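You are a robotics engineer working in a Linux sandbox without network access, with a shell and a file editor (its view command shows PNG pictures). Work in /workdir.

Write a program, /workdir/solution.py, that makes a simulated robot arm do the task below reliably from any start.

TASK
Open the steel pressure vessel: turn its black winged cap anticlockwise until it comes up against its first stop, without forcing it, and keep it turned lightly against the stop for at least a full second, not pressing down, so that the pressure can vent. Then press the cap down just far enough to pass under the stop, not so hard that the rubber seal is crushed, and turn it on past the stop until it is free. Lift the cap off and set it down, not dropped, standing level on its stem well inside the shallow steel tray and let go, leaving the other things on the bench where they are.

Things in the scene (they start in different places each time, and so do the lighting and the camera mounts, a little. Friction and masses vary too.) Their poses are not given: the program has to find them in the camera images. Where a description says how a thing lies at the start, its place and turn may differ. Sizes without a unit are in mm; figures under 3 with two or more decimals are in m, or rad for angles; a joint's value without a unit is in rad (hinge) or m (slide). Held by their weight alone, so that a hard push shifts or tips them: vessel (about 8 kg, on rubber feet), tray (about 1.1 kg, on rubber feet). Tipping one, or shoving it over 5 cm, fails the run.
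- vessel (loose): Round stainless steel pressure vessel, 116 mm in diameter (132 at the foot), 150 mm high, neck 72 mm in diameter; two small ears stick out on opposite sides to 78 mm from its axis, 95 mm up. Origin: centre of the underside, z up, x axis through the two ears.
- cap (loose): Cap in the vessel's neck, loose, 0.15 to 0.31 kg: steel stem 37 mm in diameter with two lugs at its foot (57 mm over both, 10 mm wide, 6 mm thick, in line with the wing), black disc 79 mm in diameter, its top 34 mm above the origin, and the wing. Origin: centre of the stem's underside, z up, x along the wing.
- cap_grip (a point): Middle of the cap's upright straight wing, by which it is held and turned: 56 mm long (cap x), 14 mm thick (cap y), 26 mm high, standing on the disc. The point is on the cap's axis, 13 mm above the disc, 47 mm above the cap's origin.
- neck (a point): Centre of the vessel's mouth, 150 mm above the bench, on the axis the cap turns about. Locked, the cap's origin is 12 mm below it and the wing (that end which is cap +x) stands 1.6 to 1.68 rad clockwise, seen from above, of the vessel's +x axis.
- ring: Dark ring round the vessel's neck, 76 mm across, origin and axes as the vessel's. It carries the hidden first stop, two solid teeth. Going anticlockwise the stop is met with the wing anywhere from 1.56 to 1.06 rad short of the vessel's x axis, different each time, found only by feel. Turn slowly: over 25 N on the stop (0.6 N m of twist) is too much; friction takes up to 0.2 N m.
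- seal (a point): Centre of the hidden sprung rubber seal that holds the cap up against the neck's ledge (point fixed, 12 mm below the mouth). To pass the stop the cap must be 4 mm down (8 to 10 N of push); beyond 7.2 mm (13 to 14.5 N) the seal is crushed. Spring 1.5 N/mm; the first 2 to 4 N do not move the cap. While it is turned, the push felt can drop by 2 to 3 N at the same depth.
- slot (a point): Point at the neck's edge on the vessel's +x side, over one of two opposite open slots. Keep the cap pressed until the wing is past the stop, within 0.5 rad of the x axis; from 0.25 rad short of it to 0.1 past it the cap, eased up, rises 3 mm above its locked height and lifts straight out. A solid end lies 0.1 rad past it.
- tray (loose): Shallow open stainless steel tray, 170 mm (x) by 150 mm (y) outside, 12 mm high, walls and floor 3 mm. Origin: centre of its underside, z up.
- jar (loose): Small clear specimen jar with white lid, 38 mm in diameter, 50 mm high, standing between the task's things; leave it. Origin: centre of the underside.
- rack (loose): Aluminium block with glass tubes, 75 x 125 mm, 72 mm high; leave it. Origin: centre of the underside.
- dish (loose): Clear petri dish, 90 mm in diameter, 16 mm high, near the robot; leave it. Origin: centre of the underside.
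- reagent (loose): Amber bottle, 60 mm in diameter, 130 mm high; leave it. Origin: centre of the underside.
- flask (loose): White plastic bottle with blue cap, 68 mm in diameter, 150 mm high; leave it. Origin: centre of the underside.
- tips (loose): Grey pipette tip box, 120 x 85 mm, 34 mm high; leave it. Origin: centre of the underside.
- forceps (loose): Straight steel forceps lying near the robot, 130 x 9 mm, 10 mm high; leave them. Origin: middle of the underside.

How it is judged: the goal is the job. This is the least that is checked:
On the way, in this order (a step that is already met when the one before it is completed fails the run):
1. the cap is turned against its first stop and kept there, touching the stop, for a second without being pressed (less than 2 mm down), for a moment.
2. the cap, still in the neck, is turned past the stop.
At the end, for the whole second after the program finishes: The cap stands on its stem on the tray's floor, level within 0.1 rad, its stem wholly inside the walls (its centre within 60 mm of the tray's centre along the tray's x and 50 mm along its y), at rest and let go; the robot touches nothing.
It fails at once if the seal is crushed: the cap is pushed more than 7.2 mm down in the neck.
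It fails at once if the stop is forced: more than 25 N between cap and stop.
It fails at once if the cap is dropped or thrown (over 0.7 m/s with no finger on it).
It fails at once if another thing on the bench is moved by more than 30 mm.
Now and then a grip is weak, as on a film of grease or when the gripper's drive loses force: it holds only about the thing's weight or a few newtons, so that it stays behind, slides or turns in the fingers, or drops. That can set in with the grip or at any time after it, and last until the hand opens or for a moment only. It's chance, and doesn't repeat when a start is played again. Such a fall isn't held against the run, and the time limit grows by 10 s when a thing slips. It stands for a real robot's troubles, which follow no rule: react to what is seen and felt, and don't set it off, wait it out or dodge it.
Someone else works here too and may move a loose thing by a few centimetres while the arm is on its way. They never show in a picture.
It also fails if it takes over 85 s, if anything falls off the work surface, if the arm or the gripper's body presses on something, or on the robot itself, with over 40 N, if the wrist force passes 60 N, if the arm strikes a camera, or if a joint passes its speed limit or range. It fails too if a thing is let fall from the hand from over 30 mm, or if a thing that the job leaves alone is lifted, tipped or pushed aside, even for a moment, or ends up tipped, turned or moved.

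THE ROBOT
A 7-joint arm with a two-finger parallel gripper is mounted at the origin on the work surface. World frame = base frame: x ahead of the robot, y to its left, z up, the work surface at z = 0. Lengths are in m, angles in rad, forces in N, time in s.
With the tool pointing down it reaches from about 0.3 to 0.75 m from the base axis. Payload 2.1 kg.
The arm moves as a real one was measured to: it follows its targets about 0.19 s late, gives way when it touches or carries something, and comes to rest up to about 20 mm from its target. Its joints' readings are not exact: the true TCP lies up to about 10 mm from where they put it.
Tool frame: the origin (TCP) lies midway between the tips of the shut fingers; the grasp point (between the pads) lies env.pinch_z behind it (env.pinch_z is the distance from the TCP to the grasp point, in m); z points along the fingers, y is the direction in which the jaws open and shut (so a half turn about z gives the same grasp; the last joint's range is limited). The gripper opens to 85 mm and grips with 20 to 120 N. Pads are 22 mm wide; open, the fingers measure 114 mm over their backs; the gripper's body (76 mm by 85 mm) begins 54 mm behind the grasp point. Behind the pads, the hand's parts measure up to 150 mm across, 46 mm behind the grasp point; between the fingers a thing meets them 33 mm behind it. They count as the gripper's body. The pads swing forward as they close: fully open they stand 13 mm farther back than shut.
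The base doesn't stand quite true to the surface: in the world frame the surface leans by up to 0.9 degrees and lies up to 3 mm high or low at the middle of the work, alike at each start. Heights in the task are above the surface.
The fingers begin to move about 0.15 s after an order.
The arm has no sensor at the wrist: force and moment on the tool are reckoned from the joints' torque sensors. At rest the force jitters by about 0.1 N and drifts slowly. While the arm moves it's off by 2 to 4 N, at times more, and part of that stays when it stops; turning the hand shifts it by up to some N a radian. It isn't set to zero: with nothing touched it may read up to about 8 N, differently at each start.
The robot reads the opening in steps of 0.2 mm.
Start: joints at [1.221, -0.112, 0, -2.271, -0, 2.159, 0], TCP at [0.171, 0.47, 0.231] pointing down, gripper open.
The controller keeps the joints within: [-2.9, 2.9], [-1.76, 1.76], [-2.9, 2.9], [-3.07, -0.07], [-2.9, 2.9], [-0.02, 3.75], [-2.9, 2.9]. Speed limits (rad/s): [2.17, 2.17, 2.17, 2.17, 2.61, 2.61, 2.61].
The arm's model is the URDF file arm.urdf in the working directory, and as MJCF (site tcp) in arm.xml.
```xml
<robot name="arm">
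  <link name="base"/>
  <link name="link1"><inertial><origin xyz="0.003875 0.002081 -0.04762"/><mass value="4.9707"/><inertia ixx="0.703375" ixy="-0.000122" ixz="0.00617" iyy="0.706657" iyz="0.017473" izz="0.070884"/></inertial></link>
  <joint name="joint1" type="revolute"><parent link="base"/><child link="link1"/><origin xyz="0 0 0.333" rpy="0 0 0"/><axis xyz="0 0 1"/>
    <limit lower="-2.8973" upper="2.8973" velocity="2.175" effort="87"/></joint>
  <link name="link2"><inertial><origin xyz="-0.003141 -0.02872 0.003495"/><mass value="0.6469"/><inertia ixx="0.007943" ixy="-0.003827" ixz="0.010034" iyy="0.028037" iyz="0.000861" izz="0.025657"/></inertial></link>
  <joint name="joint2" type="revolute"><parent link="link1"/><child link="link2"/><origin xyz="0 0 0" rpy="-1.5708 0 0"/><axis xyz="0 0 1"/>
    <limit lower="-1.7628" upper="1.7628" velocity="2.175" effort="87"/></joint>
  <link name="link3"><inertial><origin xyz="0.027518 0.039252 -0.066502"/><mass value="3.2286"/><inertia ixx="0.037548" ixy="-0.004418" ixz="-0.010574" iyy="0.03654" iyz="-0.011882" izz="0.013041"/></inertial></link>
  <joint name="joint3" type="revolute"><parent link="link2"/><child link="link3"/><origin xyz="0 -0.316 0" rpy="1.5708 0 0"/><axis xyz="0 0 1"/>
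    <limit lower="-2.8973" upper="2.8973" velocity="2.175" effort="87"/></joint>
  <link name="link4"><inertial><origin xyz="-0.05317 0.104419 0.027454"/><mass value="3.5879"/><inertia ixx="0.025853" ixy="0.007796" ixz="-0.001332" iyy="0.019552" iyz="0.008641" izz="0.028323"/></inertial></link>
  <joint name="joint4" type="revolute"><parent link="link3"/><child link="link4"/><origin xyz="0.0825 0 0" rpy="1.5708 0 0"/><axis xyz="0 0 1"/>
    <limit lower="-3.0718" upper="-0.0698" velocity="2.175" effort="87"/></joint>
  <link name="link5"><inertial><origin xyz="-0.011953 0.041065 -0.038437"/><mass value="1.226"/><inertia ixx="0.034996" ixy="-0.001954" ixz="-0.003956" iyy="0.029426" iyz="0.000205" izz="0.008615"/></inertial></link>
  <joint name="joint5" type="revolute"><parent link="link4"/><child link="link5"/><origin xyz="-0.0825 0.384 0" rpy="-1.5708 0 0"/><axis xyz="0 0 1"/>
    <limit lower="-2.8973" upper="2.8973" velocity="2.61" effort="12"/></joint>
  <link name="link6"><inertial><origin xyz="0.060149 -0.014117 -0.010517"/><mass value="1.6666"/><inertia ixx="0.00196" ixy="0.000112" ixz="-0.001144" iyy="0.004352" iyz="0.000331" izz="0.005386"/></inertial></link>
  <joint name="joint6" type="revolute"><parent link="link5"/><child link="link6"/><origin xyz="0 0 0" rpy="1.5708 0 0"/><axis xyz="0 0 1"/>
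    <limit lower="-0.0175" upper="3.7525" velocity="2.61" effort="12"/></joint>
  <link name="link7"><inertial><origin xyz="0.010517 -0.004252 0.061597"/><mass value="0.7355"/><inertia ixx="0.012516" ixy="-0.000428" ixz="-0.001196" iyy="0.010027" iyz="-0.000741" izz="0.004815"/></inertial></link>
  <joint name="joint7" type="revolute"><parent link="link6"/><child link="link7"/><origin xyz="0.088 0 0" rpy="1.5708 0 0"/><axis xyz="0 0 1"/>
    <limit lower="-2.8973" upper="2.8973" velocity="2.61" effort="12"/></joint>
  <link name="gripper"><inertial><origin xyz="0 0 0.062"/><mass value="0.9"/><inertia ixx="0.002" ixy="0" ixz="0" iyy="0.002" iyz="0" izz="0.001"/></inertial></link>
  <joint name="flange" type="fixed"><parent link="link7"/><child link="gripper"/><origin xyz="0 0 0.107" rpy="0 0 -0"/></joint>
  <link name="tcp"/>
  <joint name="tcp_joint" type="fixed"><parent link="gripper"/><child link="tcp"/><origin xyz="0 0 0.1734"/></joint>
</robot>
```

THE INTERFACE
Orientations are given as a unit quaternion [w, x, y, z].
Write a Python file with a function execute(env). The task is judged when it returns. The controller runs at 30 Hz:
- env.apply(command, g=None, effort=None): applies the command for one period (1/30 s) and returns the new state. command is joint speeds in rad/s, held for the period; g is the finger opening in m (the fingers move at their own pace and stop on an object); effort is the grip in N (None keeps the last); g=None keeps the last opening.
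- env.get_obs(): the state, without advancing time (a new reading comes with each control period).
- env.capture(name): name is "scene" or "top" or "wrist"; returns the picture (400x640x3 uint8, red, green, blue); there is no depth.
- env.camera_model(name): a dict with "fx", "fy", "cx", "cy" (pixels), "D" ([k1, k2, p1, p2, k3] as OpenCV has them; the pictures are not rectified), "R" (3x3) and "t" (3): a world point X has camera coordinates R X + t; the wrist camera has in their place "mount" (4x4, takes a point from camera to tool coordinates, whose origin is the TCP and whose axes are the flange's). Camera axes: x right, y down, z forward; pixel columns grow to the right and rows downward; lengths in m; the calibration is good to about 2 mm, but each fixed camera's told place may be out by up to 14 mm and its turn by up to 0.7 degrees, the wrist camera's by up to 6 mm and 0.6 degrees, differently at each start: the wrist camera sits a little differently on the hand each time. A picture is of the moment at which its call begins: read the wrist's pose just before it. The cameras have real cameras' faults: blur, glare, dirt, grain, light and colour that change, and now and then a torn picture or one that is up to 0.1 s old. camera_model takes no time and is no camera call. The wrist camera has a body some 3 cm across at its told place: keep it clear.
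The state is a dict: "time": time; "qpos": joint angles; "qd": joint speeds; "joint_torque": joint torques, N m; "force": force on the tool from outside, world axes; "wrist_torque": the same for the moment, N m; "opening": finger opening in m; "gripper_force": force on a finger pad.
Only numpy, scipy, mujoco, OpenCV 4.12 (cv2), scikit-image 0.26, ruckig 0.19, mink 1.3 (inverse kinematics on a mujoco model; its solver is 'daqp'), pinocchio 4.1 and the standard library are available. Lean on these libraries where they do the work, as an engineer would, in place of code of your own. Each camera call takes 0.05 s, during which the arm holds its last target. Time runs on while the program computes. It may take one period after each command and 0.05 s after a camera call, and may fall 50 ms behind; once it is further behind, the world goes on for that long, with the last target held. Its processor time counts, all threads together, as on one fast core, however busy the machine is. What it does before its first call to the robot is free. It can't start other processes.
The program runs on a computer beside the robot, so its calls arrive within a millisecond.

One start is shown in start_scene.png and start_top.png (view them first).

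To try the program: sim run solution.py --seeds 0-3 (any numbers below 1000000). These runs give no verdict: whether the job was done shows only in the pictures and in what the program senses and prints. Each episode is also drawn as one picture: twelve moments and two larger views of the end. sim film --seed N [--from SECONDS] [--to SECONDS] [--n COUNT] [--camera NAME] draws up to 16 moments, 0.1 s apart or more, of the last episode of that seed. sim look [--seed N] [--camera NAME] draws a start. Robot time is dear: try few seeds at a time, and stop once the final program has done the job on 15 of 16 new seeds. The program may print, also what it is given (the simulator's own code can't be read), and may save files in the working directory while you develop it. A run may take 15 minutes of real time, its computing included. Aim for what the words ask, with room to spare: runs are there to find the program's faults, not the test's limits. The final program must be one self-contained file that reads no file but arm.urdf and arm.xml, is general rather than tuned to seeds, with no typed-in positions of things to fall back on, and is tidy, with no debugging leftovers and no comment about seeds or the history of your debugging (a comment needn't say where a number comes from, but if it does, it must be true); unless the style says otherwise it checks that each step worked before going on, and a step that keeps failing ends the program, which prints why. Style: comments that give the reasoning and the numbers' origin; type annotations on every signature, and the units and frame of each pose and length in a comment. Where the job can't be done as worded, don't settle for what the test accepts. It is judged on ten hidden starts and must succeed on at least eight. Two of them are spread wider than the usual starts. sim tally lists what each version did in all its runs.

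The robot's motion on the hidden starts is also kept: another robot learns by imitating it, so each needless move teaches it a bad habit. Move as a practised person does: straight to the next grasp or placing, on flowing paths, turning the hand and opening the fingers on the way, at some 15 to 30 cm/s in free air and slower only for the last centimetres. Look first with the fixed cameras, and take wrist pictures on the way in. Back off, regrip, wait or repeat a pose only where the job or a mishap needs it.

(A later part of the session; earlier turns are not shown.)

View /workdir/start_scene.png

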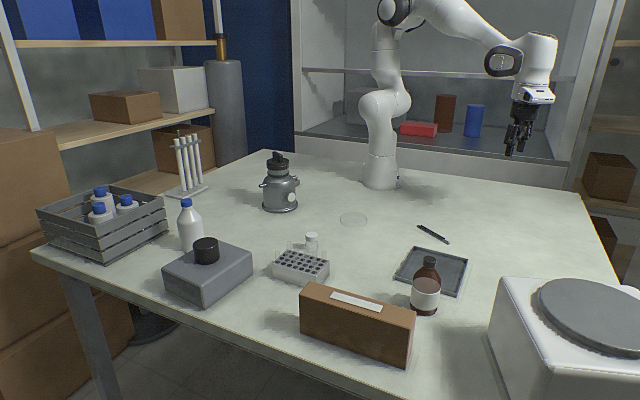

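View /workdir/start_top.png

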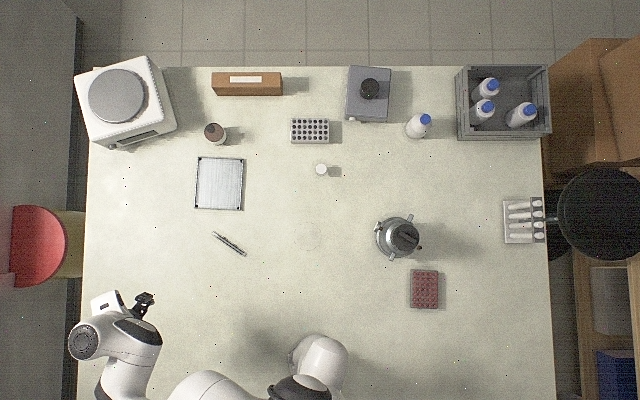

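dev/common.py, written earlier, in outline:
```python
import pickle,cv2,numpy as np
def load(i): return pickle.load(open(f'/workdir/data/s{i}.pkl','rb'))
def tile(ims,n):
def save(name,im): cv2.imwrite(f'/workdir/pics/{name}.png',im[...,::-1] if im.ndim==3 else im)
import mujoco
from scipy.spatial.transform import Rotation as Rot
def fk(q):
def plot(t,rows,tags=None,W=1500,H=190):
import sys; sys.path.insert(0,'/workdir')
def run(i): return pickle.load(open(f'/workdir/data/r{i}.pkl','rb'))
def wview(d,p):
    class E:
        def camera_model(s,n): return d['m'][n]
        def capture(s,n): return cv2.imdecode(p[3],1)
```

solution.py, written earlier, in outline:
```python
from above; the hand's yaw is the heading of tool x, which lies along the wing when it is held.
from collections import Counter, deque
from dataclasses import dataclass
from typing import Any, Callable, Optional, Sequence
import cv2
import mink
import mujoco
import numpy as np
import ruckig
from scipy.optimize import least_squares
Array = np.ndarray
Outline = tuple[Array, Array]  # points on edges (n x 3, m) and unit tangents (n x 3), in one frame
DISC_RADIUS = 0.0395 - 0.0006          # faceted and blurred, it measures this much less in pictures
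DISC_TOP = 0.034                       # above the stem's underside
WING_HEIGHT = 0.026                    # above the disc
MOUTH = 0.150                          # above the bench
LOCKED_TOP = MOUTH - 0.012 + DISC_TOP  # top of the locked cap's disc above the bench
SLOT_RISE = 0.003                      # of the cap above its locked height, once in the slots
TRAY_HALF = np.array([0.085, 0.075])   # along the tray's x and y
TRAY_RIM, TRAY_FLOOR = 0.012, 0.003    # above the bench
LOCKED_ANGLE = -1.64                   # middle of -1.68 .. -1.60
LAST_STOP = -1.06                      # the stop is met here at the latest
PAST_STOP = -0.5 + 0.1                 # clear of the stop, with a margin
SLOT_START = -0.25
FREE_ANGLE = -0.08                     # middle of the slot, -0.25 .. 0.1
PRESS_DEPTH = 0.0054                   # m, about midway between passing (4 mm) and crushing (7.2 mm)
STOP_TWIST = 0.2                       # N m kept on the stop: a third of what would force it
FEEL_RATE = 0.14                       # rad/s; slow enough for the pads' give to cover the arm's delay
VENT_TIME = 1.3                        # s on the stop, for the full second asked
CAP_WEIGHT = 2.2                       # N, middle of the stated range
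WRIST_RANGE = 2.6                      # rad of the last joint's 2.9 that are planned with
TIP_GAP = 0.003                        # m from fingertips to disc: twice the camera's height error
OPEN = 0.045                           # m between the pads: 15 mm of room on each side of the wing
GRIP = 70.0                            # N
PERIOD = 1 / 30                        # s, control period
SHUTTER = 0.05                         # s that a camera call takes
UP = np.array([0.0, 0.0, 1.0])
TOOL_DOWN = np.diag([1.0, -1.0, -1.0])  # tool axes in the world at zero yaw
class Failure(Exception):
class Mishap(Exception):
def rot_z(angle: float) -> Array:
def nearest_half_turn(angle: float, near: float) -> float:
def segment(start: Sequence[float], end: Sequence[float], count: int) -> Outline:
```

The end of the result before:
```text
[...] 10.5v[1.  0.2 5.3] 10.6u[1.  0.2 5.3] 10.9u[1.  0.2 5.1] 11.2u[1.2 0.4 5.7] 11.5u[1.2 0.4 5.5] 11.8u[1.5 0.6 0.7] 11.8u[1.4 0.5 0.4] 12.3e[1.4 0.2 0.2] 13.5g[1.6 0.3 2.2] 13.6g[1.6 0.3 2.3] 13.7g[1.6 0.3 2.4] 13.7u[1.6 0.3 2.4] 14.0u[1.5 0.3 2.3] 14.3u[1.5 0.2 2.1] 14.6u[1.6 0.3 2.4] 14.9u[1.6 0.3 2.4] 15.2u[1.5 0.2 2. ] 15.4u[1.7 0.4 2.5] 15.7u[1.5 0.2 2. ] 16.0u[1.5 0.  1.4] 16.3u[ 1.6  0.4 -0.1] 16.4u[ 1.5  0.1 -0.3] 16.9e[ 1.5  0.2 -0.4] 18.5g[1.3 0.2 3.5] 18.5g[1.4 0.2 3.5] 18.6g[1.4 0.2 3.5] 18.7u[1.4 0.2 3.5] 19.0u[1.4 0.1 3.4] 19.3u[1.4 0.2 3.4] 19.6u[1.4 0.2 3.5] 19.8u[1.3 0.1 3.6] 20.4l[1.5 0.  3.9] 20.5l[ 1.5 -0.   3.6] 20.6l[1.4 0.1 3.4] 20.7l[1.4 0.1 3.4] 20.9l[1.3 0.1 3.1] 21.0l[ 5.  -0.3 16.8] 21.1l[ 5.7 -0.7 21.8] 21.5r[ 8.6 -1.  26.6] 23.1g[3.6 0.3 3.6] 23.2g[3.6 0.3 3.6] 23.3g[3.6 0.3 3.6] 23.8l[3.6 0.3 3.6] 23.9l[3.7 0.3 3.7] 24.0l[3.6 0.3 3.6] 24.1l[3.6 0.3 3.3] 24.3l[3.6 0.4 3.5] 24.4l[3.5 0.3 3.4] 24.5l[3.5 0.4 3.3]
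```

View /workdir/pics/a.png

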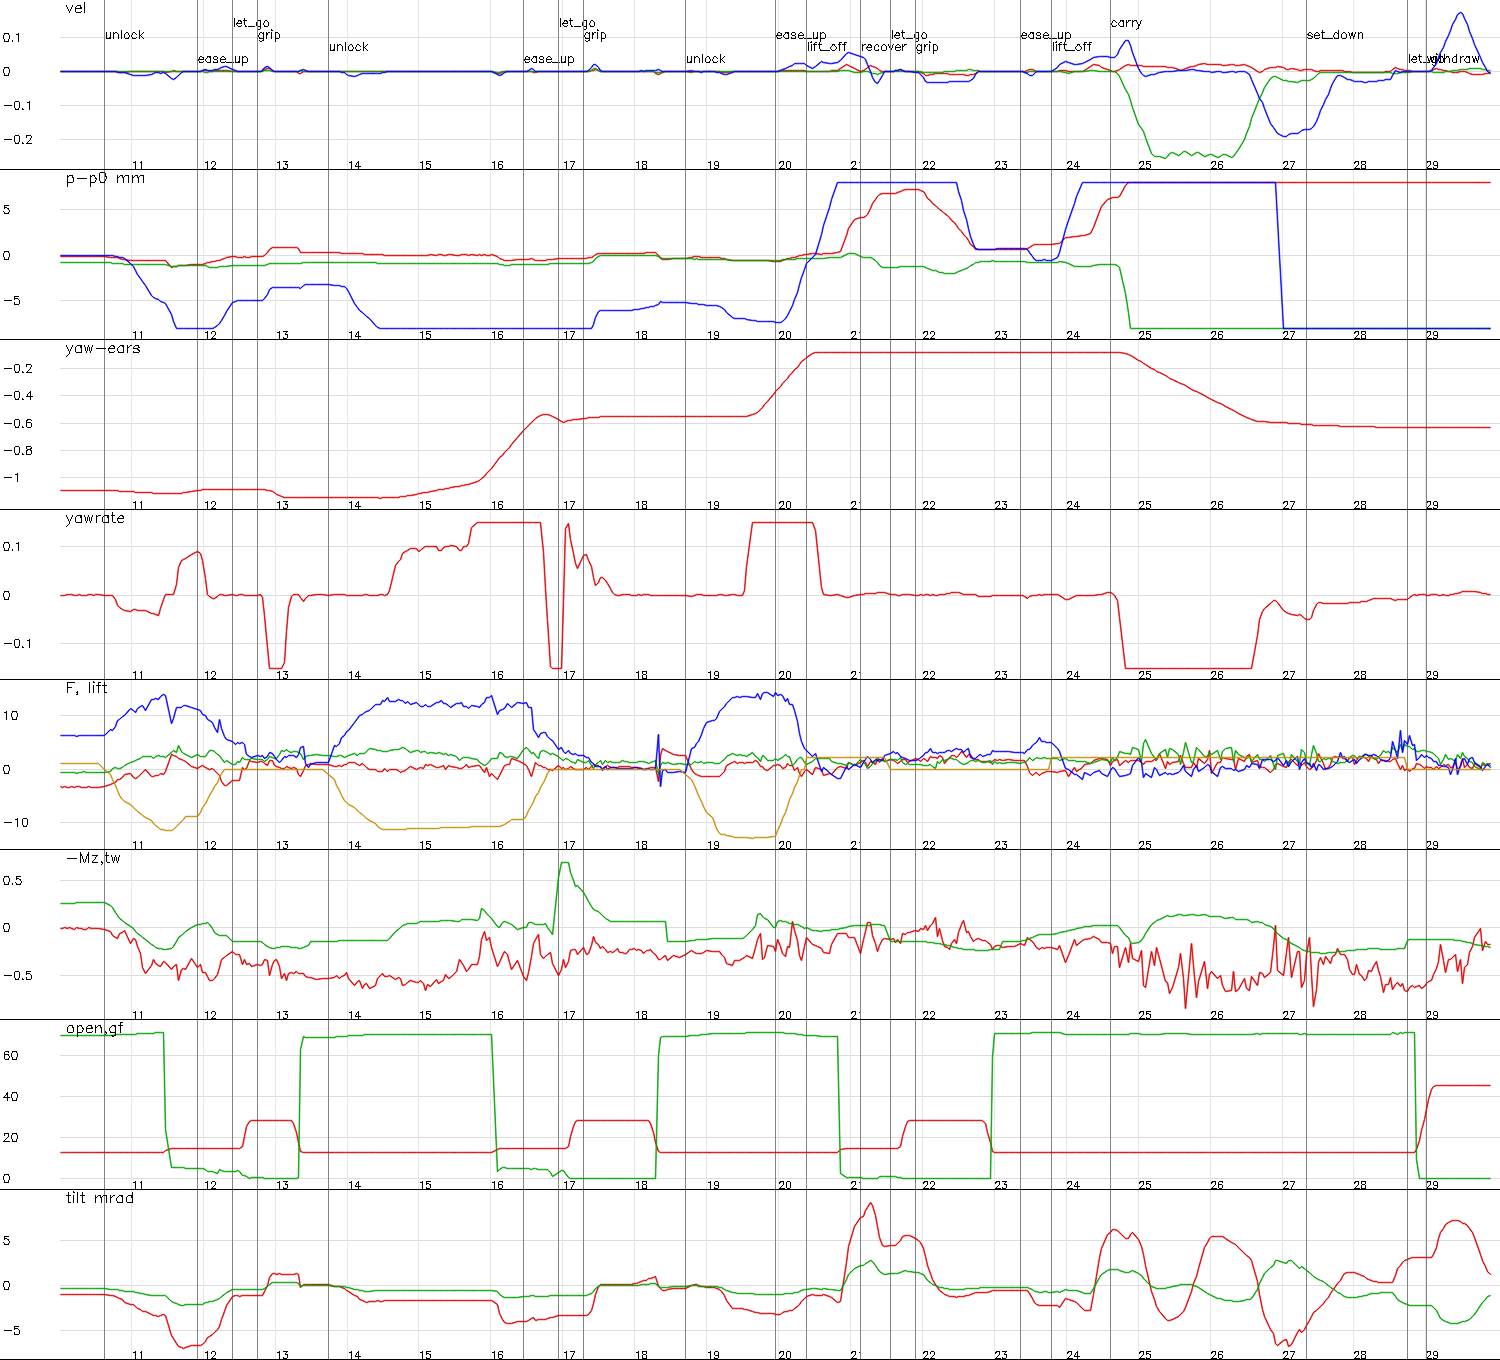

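```bash
cd /workdir; python3 - <<'E'
import sys; sys.path.insert(0,'dev')
from common import *
import solution as S
np.set_printoptions(precision=2,suppress=True,linewidth=200)
from solution import Arm
for i in (10,12):
  d=run(i); L=[l for l in d['log'] if l['tag']=='lift_off'][-16:]
  for l in L[::2]:
    p,R,J=fk(l['qpos']); J[:3]+=np.cross(J[3:].T,-.1734*R[:,2]).T
    print(round(l['time'],2),(l['pose']-L[0]['pose'])[:3]*1e3,(l['lead']-L[0]['pose'])[:3]*1e3,(l['qpos']-L[0]['qpos'])[[1,3,5]]*1e3,(l['qt']-l['qpos'])[[1,3,5]]*1e3)
d=run(8); o=[]
sh=[];f0=S.View.fit
def f(*a): r=f0(*a); print(r[0]*1e3,r[1]); return r
S.View.fit=f
W=[p for p in d['pics'] if p[0]=='approach' and p[2]['time']<7]
for p in W[7],W[9],W[12]:
    v=wview(d,p); c=d['st']['locked']; S.seek_disc(v,c,.06); P=S.disc_outline(c,v.eye)[0]; m=v.visible(P); print(v.grey.max())
    o.append(zoom(v,[v.project(P[m])[::2],v.project(P[~m])],(300,225),150,2))
save('a',tile(o,3))
E
```

View /workdir/pics/a.png

```text
20.98 [0. 0. 0.] [-1.78 -0.89  4.35] [0. 0. 0.] [-27.15  20.02 -47.9 ]
23.79 [ -1.69  -1.   -15.06] [  0.26  -1.86 -15.62] [ 20.47 -15.36  29.05] [-11.12  17.83 -24.15]
23.91 [ -1.59  -0.97 -14.27] [  0.26  -1.86 -11.82] [ 19.75 -13.98  26.75] [-22.5   20.55 -36.42]
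24.02 [ -0.95  -1.18 -10.77] [ 0.26 -1.86 -7.74] [15.58 -9.45 18.97] [-21.1   20.79 -36.73]
24.14 [-0.84 -1.47 -8.15] [ 0.26 -1.86 -3.66] [12.18 -6.19 11.93] [-22.81  22.45 -39.38]
24.26 [-0.73 -1.46 -5.52] [ 0.26 -1.86  0.43] [ 9.32 -2.09  4.11] [-25.42  23.53 -41.77]
24.38 [ 0.18 -1.41 -1.83] [ 0.26 -1.86  4.51] [ 5.51  3.14 -3.15] [-27.38  23.61 -45.06]
24.49 [ 2.42 -1.26  3.37] [ 0.26 -1.86  8.59] [  1.05  10.89 -10.03] [-28.83  21.01 -49.4 ]
19.05 [0. 0. 0.] [-1.73  0.81  4.56] [0. 0. 0.] [-33.19  19.17 -53.01]
21.9 [ -1.21   0.85 -15.08] [ -2.69   0.74 -15.91] [ 21.48 -19.34  38.13] [-29.09  -1.38 -22.4 ]
22.02 [ -1.16   0.83 -14.54] [ -2.69   0.74 -12.11] [ 20.23 -19.34  37.63] [-32.78  13.98 -43.14]
22.13 [ -1.27   0.88 -11.54] [-2.69  0.74 -8.03] [ 14.05 -17.78  31.25] [-30.56  16.89 -46.76]
22.25 [-1.53  1.   -8.66] [-2.69  0.74 -3.94] [  8.81 -15.1   23.02] [-31.64  19.27 -50.46]
22.37 [-1.79  1.13 -5.75] [-2.69  0.74  0.14] [  4.32 -11.22  13.2 ] [-33.59  20.87 -52.97]
22.48 [-1.88  1.17 -2.05] [-2.69  0.74  4.22] [-1.03 -6.18  1.83] [-34.83  21.52 -54.07]
22.6 [-1.9   1.17  2.28] [-2.69  0.74  8.31] [ -7.4   -0.59 -10.51] [-34.98  21.7  -54.07]
[0.12 1.35 2.93] 0.379746835443038
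245.48296
[ 0.27  0.76 -0.07] 0.36363636363636365
247.67862
[ 0.71 -1.24 -1.34] 0.31666666666666665
251.9444
```

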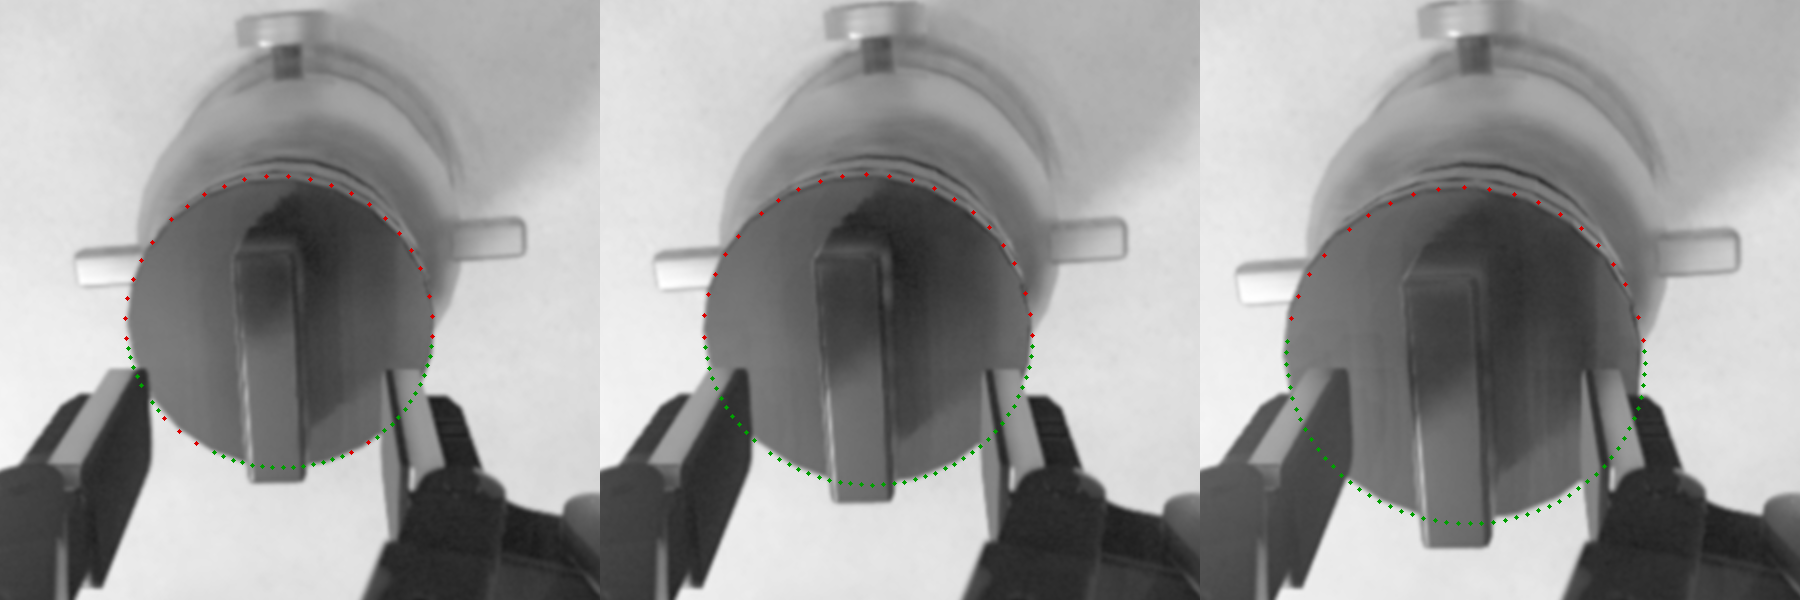

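```bash
cd /workdir; python3 - <<'E'
import sys; sys.path.insert(0,'dev')
from common import *
import solution as S
np.set_printoptions(precision=1,suppress=True,linewidth=200)
d=run(8); ls=S.least_squares
def f(*a,**k): r=ls(*a,**k); print(r.x*1e3,r.nfev,r.status,r.fun); return r
S.least_squares=f
W=[p for p in d['pics'] if p[0]=='approach' and p[2]['time']<7]
v=wview(d,W[9]); c=d['st']['locked']; print((S.disc_candidates(v,c,.1,.0015,1)[0][1]-c)*1e3); S.seek_disc(v,c,.06)
O=S.disc_outline(c,v.eye); m=v.visible(O[0]); px=v.project(O[0])[m]; n=v.normals(O)[m]; k=np.arange(-6,7.)
print(S.sample(v.grey,px[:,None]+k[:,None]*n[:,None])[::4].round())
print(d['mount'],d['m']['wrist'])
save('a',cv2.resize(cv2.imdecode(W[9][3],1)[120:360,180:420],None,fx=4,fy=4,interpolation=cv2.INTER_NEAREST))
E
```

View /workdir/pics/a.png

```text
[-1.   0.5  0. ]
[-0.   0.4  0.3] 5 2 [ 6.1 -0.3 -1.3 -1.7 -3.2 -4.4 -1.1 -2.   6.   0.3 -0.4  0.6  2.7  2.9 -2.  -1.3 -1.5 -1.7 -2.4 -2.2 -0.7 -2.2  1.6  1.1  2.1  6.6  5.6  6.6  3.8  2.8  2.3  3.5 -0.1 -1.1 -1.1 -0.7  5.3  5.3  1.5
 -5.6 -5.1 -3.9 -2.2 -1.3  0.4  5.1  2.3  0.5 -1.5 -4.3 -6.1 -6.1 -0.  -0.   0.   0.  -0.   0.   0.   0.   0.   0.   0.5 -0.  -0.   0.  -0.  -0.  -1.7 -3.2  0.1  3.9  5.6  5.2  5.7  2.6  4.6 -0.
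  0.   0. ]
[0.2 0.4 0.1] 5 2 [ 1.5  0.  -0.7 -2.  -2.7 -2.7 -0.7 -1.7  0.   0.7  0.2  1.   2.4  3.2 -1.1 -1.4 -1.4 -1.4 -2.2 -2.2 -0.7 -2.3  1.7  1.2  1.9  2.9  2.9  2.8  2.8  2.8  2.2  2.7 -1.1 -1.6 -1.1 -0.9 -0.6  0.1  0.8
  0.6  1.  -3.5 -2.5 -1.7 -0.2  0.8  2.5  1.  -2.  -3.5 -3.5 -0.   0.  -0.  -0.   0.  -0.   0.   0.   0.   0.   0.   0.6  0.   0.  -0.  -0.  -0.  -1.8 -2.5  0.8  3.1  3.1  0.   0.   3.   3.3  0.
  0.   0. ]
[ 0.3  0.8 -0.1] 5 2 [ 1.9  0.4 -0.5 -1.4 -1.6  2.4 -0.3 -1.2  0.   1.9  0.7  1.8  2.8  0.1 -0.9 -0.1 -0.4 -0.8 -1.1 -1.1  0.2 -0.8 -0.8  1.9  2.9 -0.6 -0.4  2.8  0.   2.7  2.7  2.6 -0.4 -1.5 -1.5 -0.8 -0.1  0.   1.5
  0.6  1.1  1.7 -2.1 -1.6 -0.5  0.7  1.6  0.6 -2.5  0.  -0.  -0.  -0.  -0.  -0.   0.  -0.   0.  -0.   0.   0.  -0.  -1.2  0.   0.  -0.  -0.  -0.  -2.6 -2.8  0.   1.3  0.   0.   0.   2.   2.   0.
  0.  -0. ]
[[ 57.  58.  59.  55.  55.  89. 147. 179. 188. 190. 191. 191. 190.]
 [ 52.  54.  55.  51.  41.  38.  44.  52.  58.  62.  64.  67.  70.]
 [ 38.  38.  39.  36.  33.  47.  67.  74.  82.  87.  76.  62.  56.]
 [ 23.  22.  19.  20.  33.  60.  78.  75.  68.  73.  79.  73.  64.]
 [ 22.  22.  22.  24.  31.  49.  61.  60.  49.  50.  62.  70.  68.]
 [ 24.  25.  25.  25.  29.  41.  55.  59.  53.  49.  61.  71.  71.]
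 [ 46.  46.  45.  42.  37.  43.  60.  71.  68.  62.  71.  78.  75.]
 [ 48.  49.  50.  49.  44.  43.  55.  70.  76.  76.  83.  89.  85.]
 [ 54.  55.  56.  56.  53.  46.  49.  63.  80.  88.  98. 105. 107.]
 [ 62.  62.  62.  62.  62.  62.  61.  66.  80.  93.  97. 104. 113.]
 [ 67.  67.  67.  66.  67.  71.  94. 144. 188. 205. 207. 205. 199.]
 [ 73.  73.  73.  73.  79. 104. 148. 191. 212. 218. 219. 219. 219.]]
[[-0.   1.   0.3 -0.1]
 [-1.  -0.  -0.  -0. ]
 [-0.  -0.3  1.  -0.1]
 [ 0.   0.   0.   1. ]] {'fx': 392.96, 'fy': 391.87, 'cx': 312.03, 'cy': 202.01, 'D': array([-0.1,  0.1, -0. ,  0. , -0. ]), 'mount': array([[ 0. ,  1. ,  0.3, -0.1],
       [-1. ,  0. , -0. , -0. ],
       [-0. , -0.3,  1. , -0.1],
       [ 0. ,  0. ,  0. ,  1. ]])}
```

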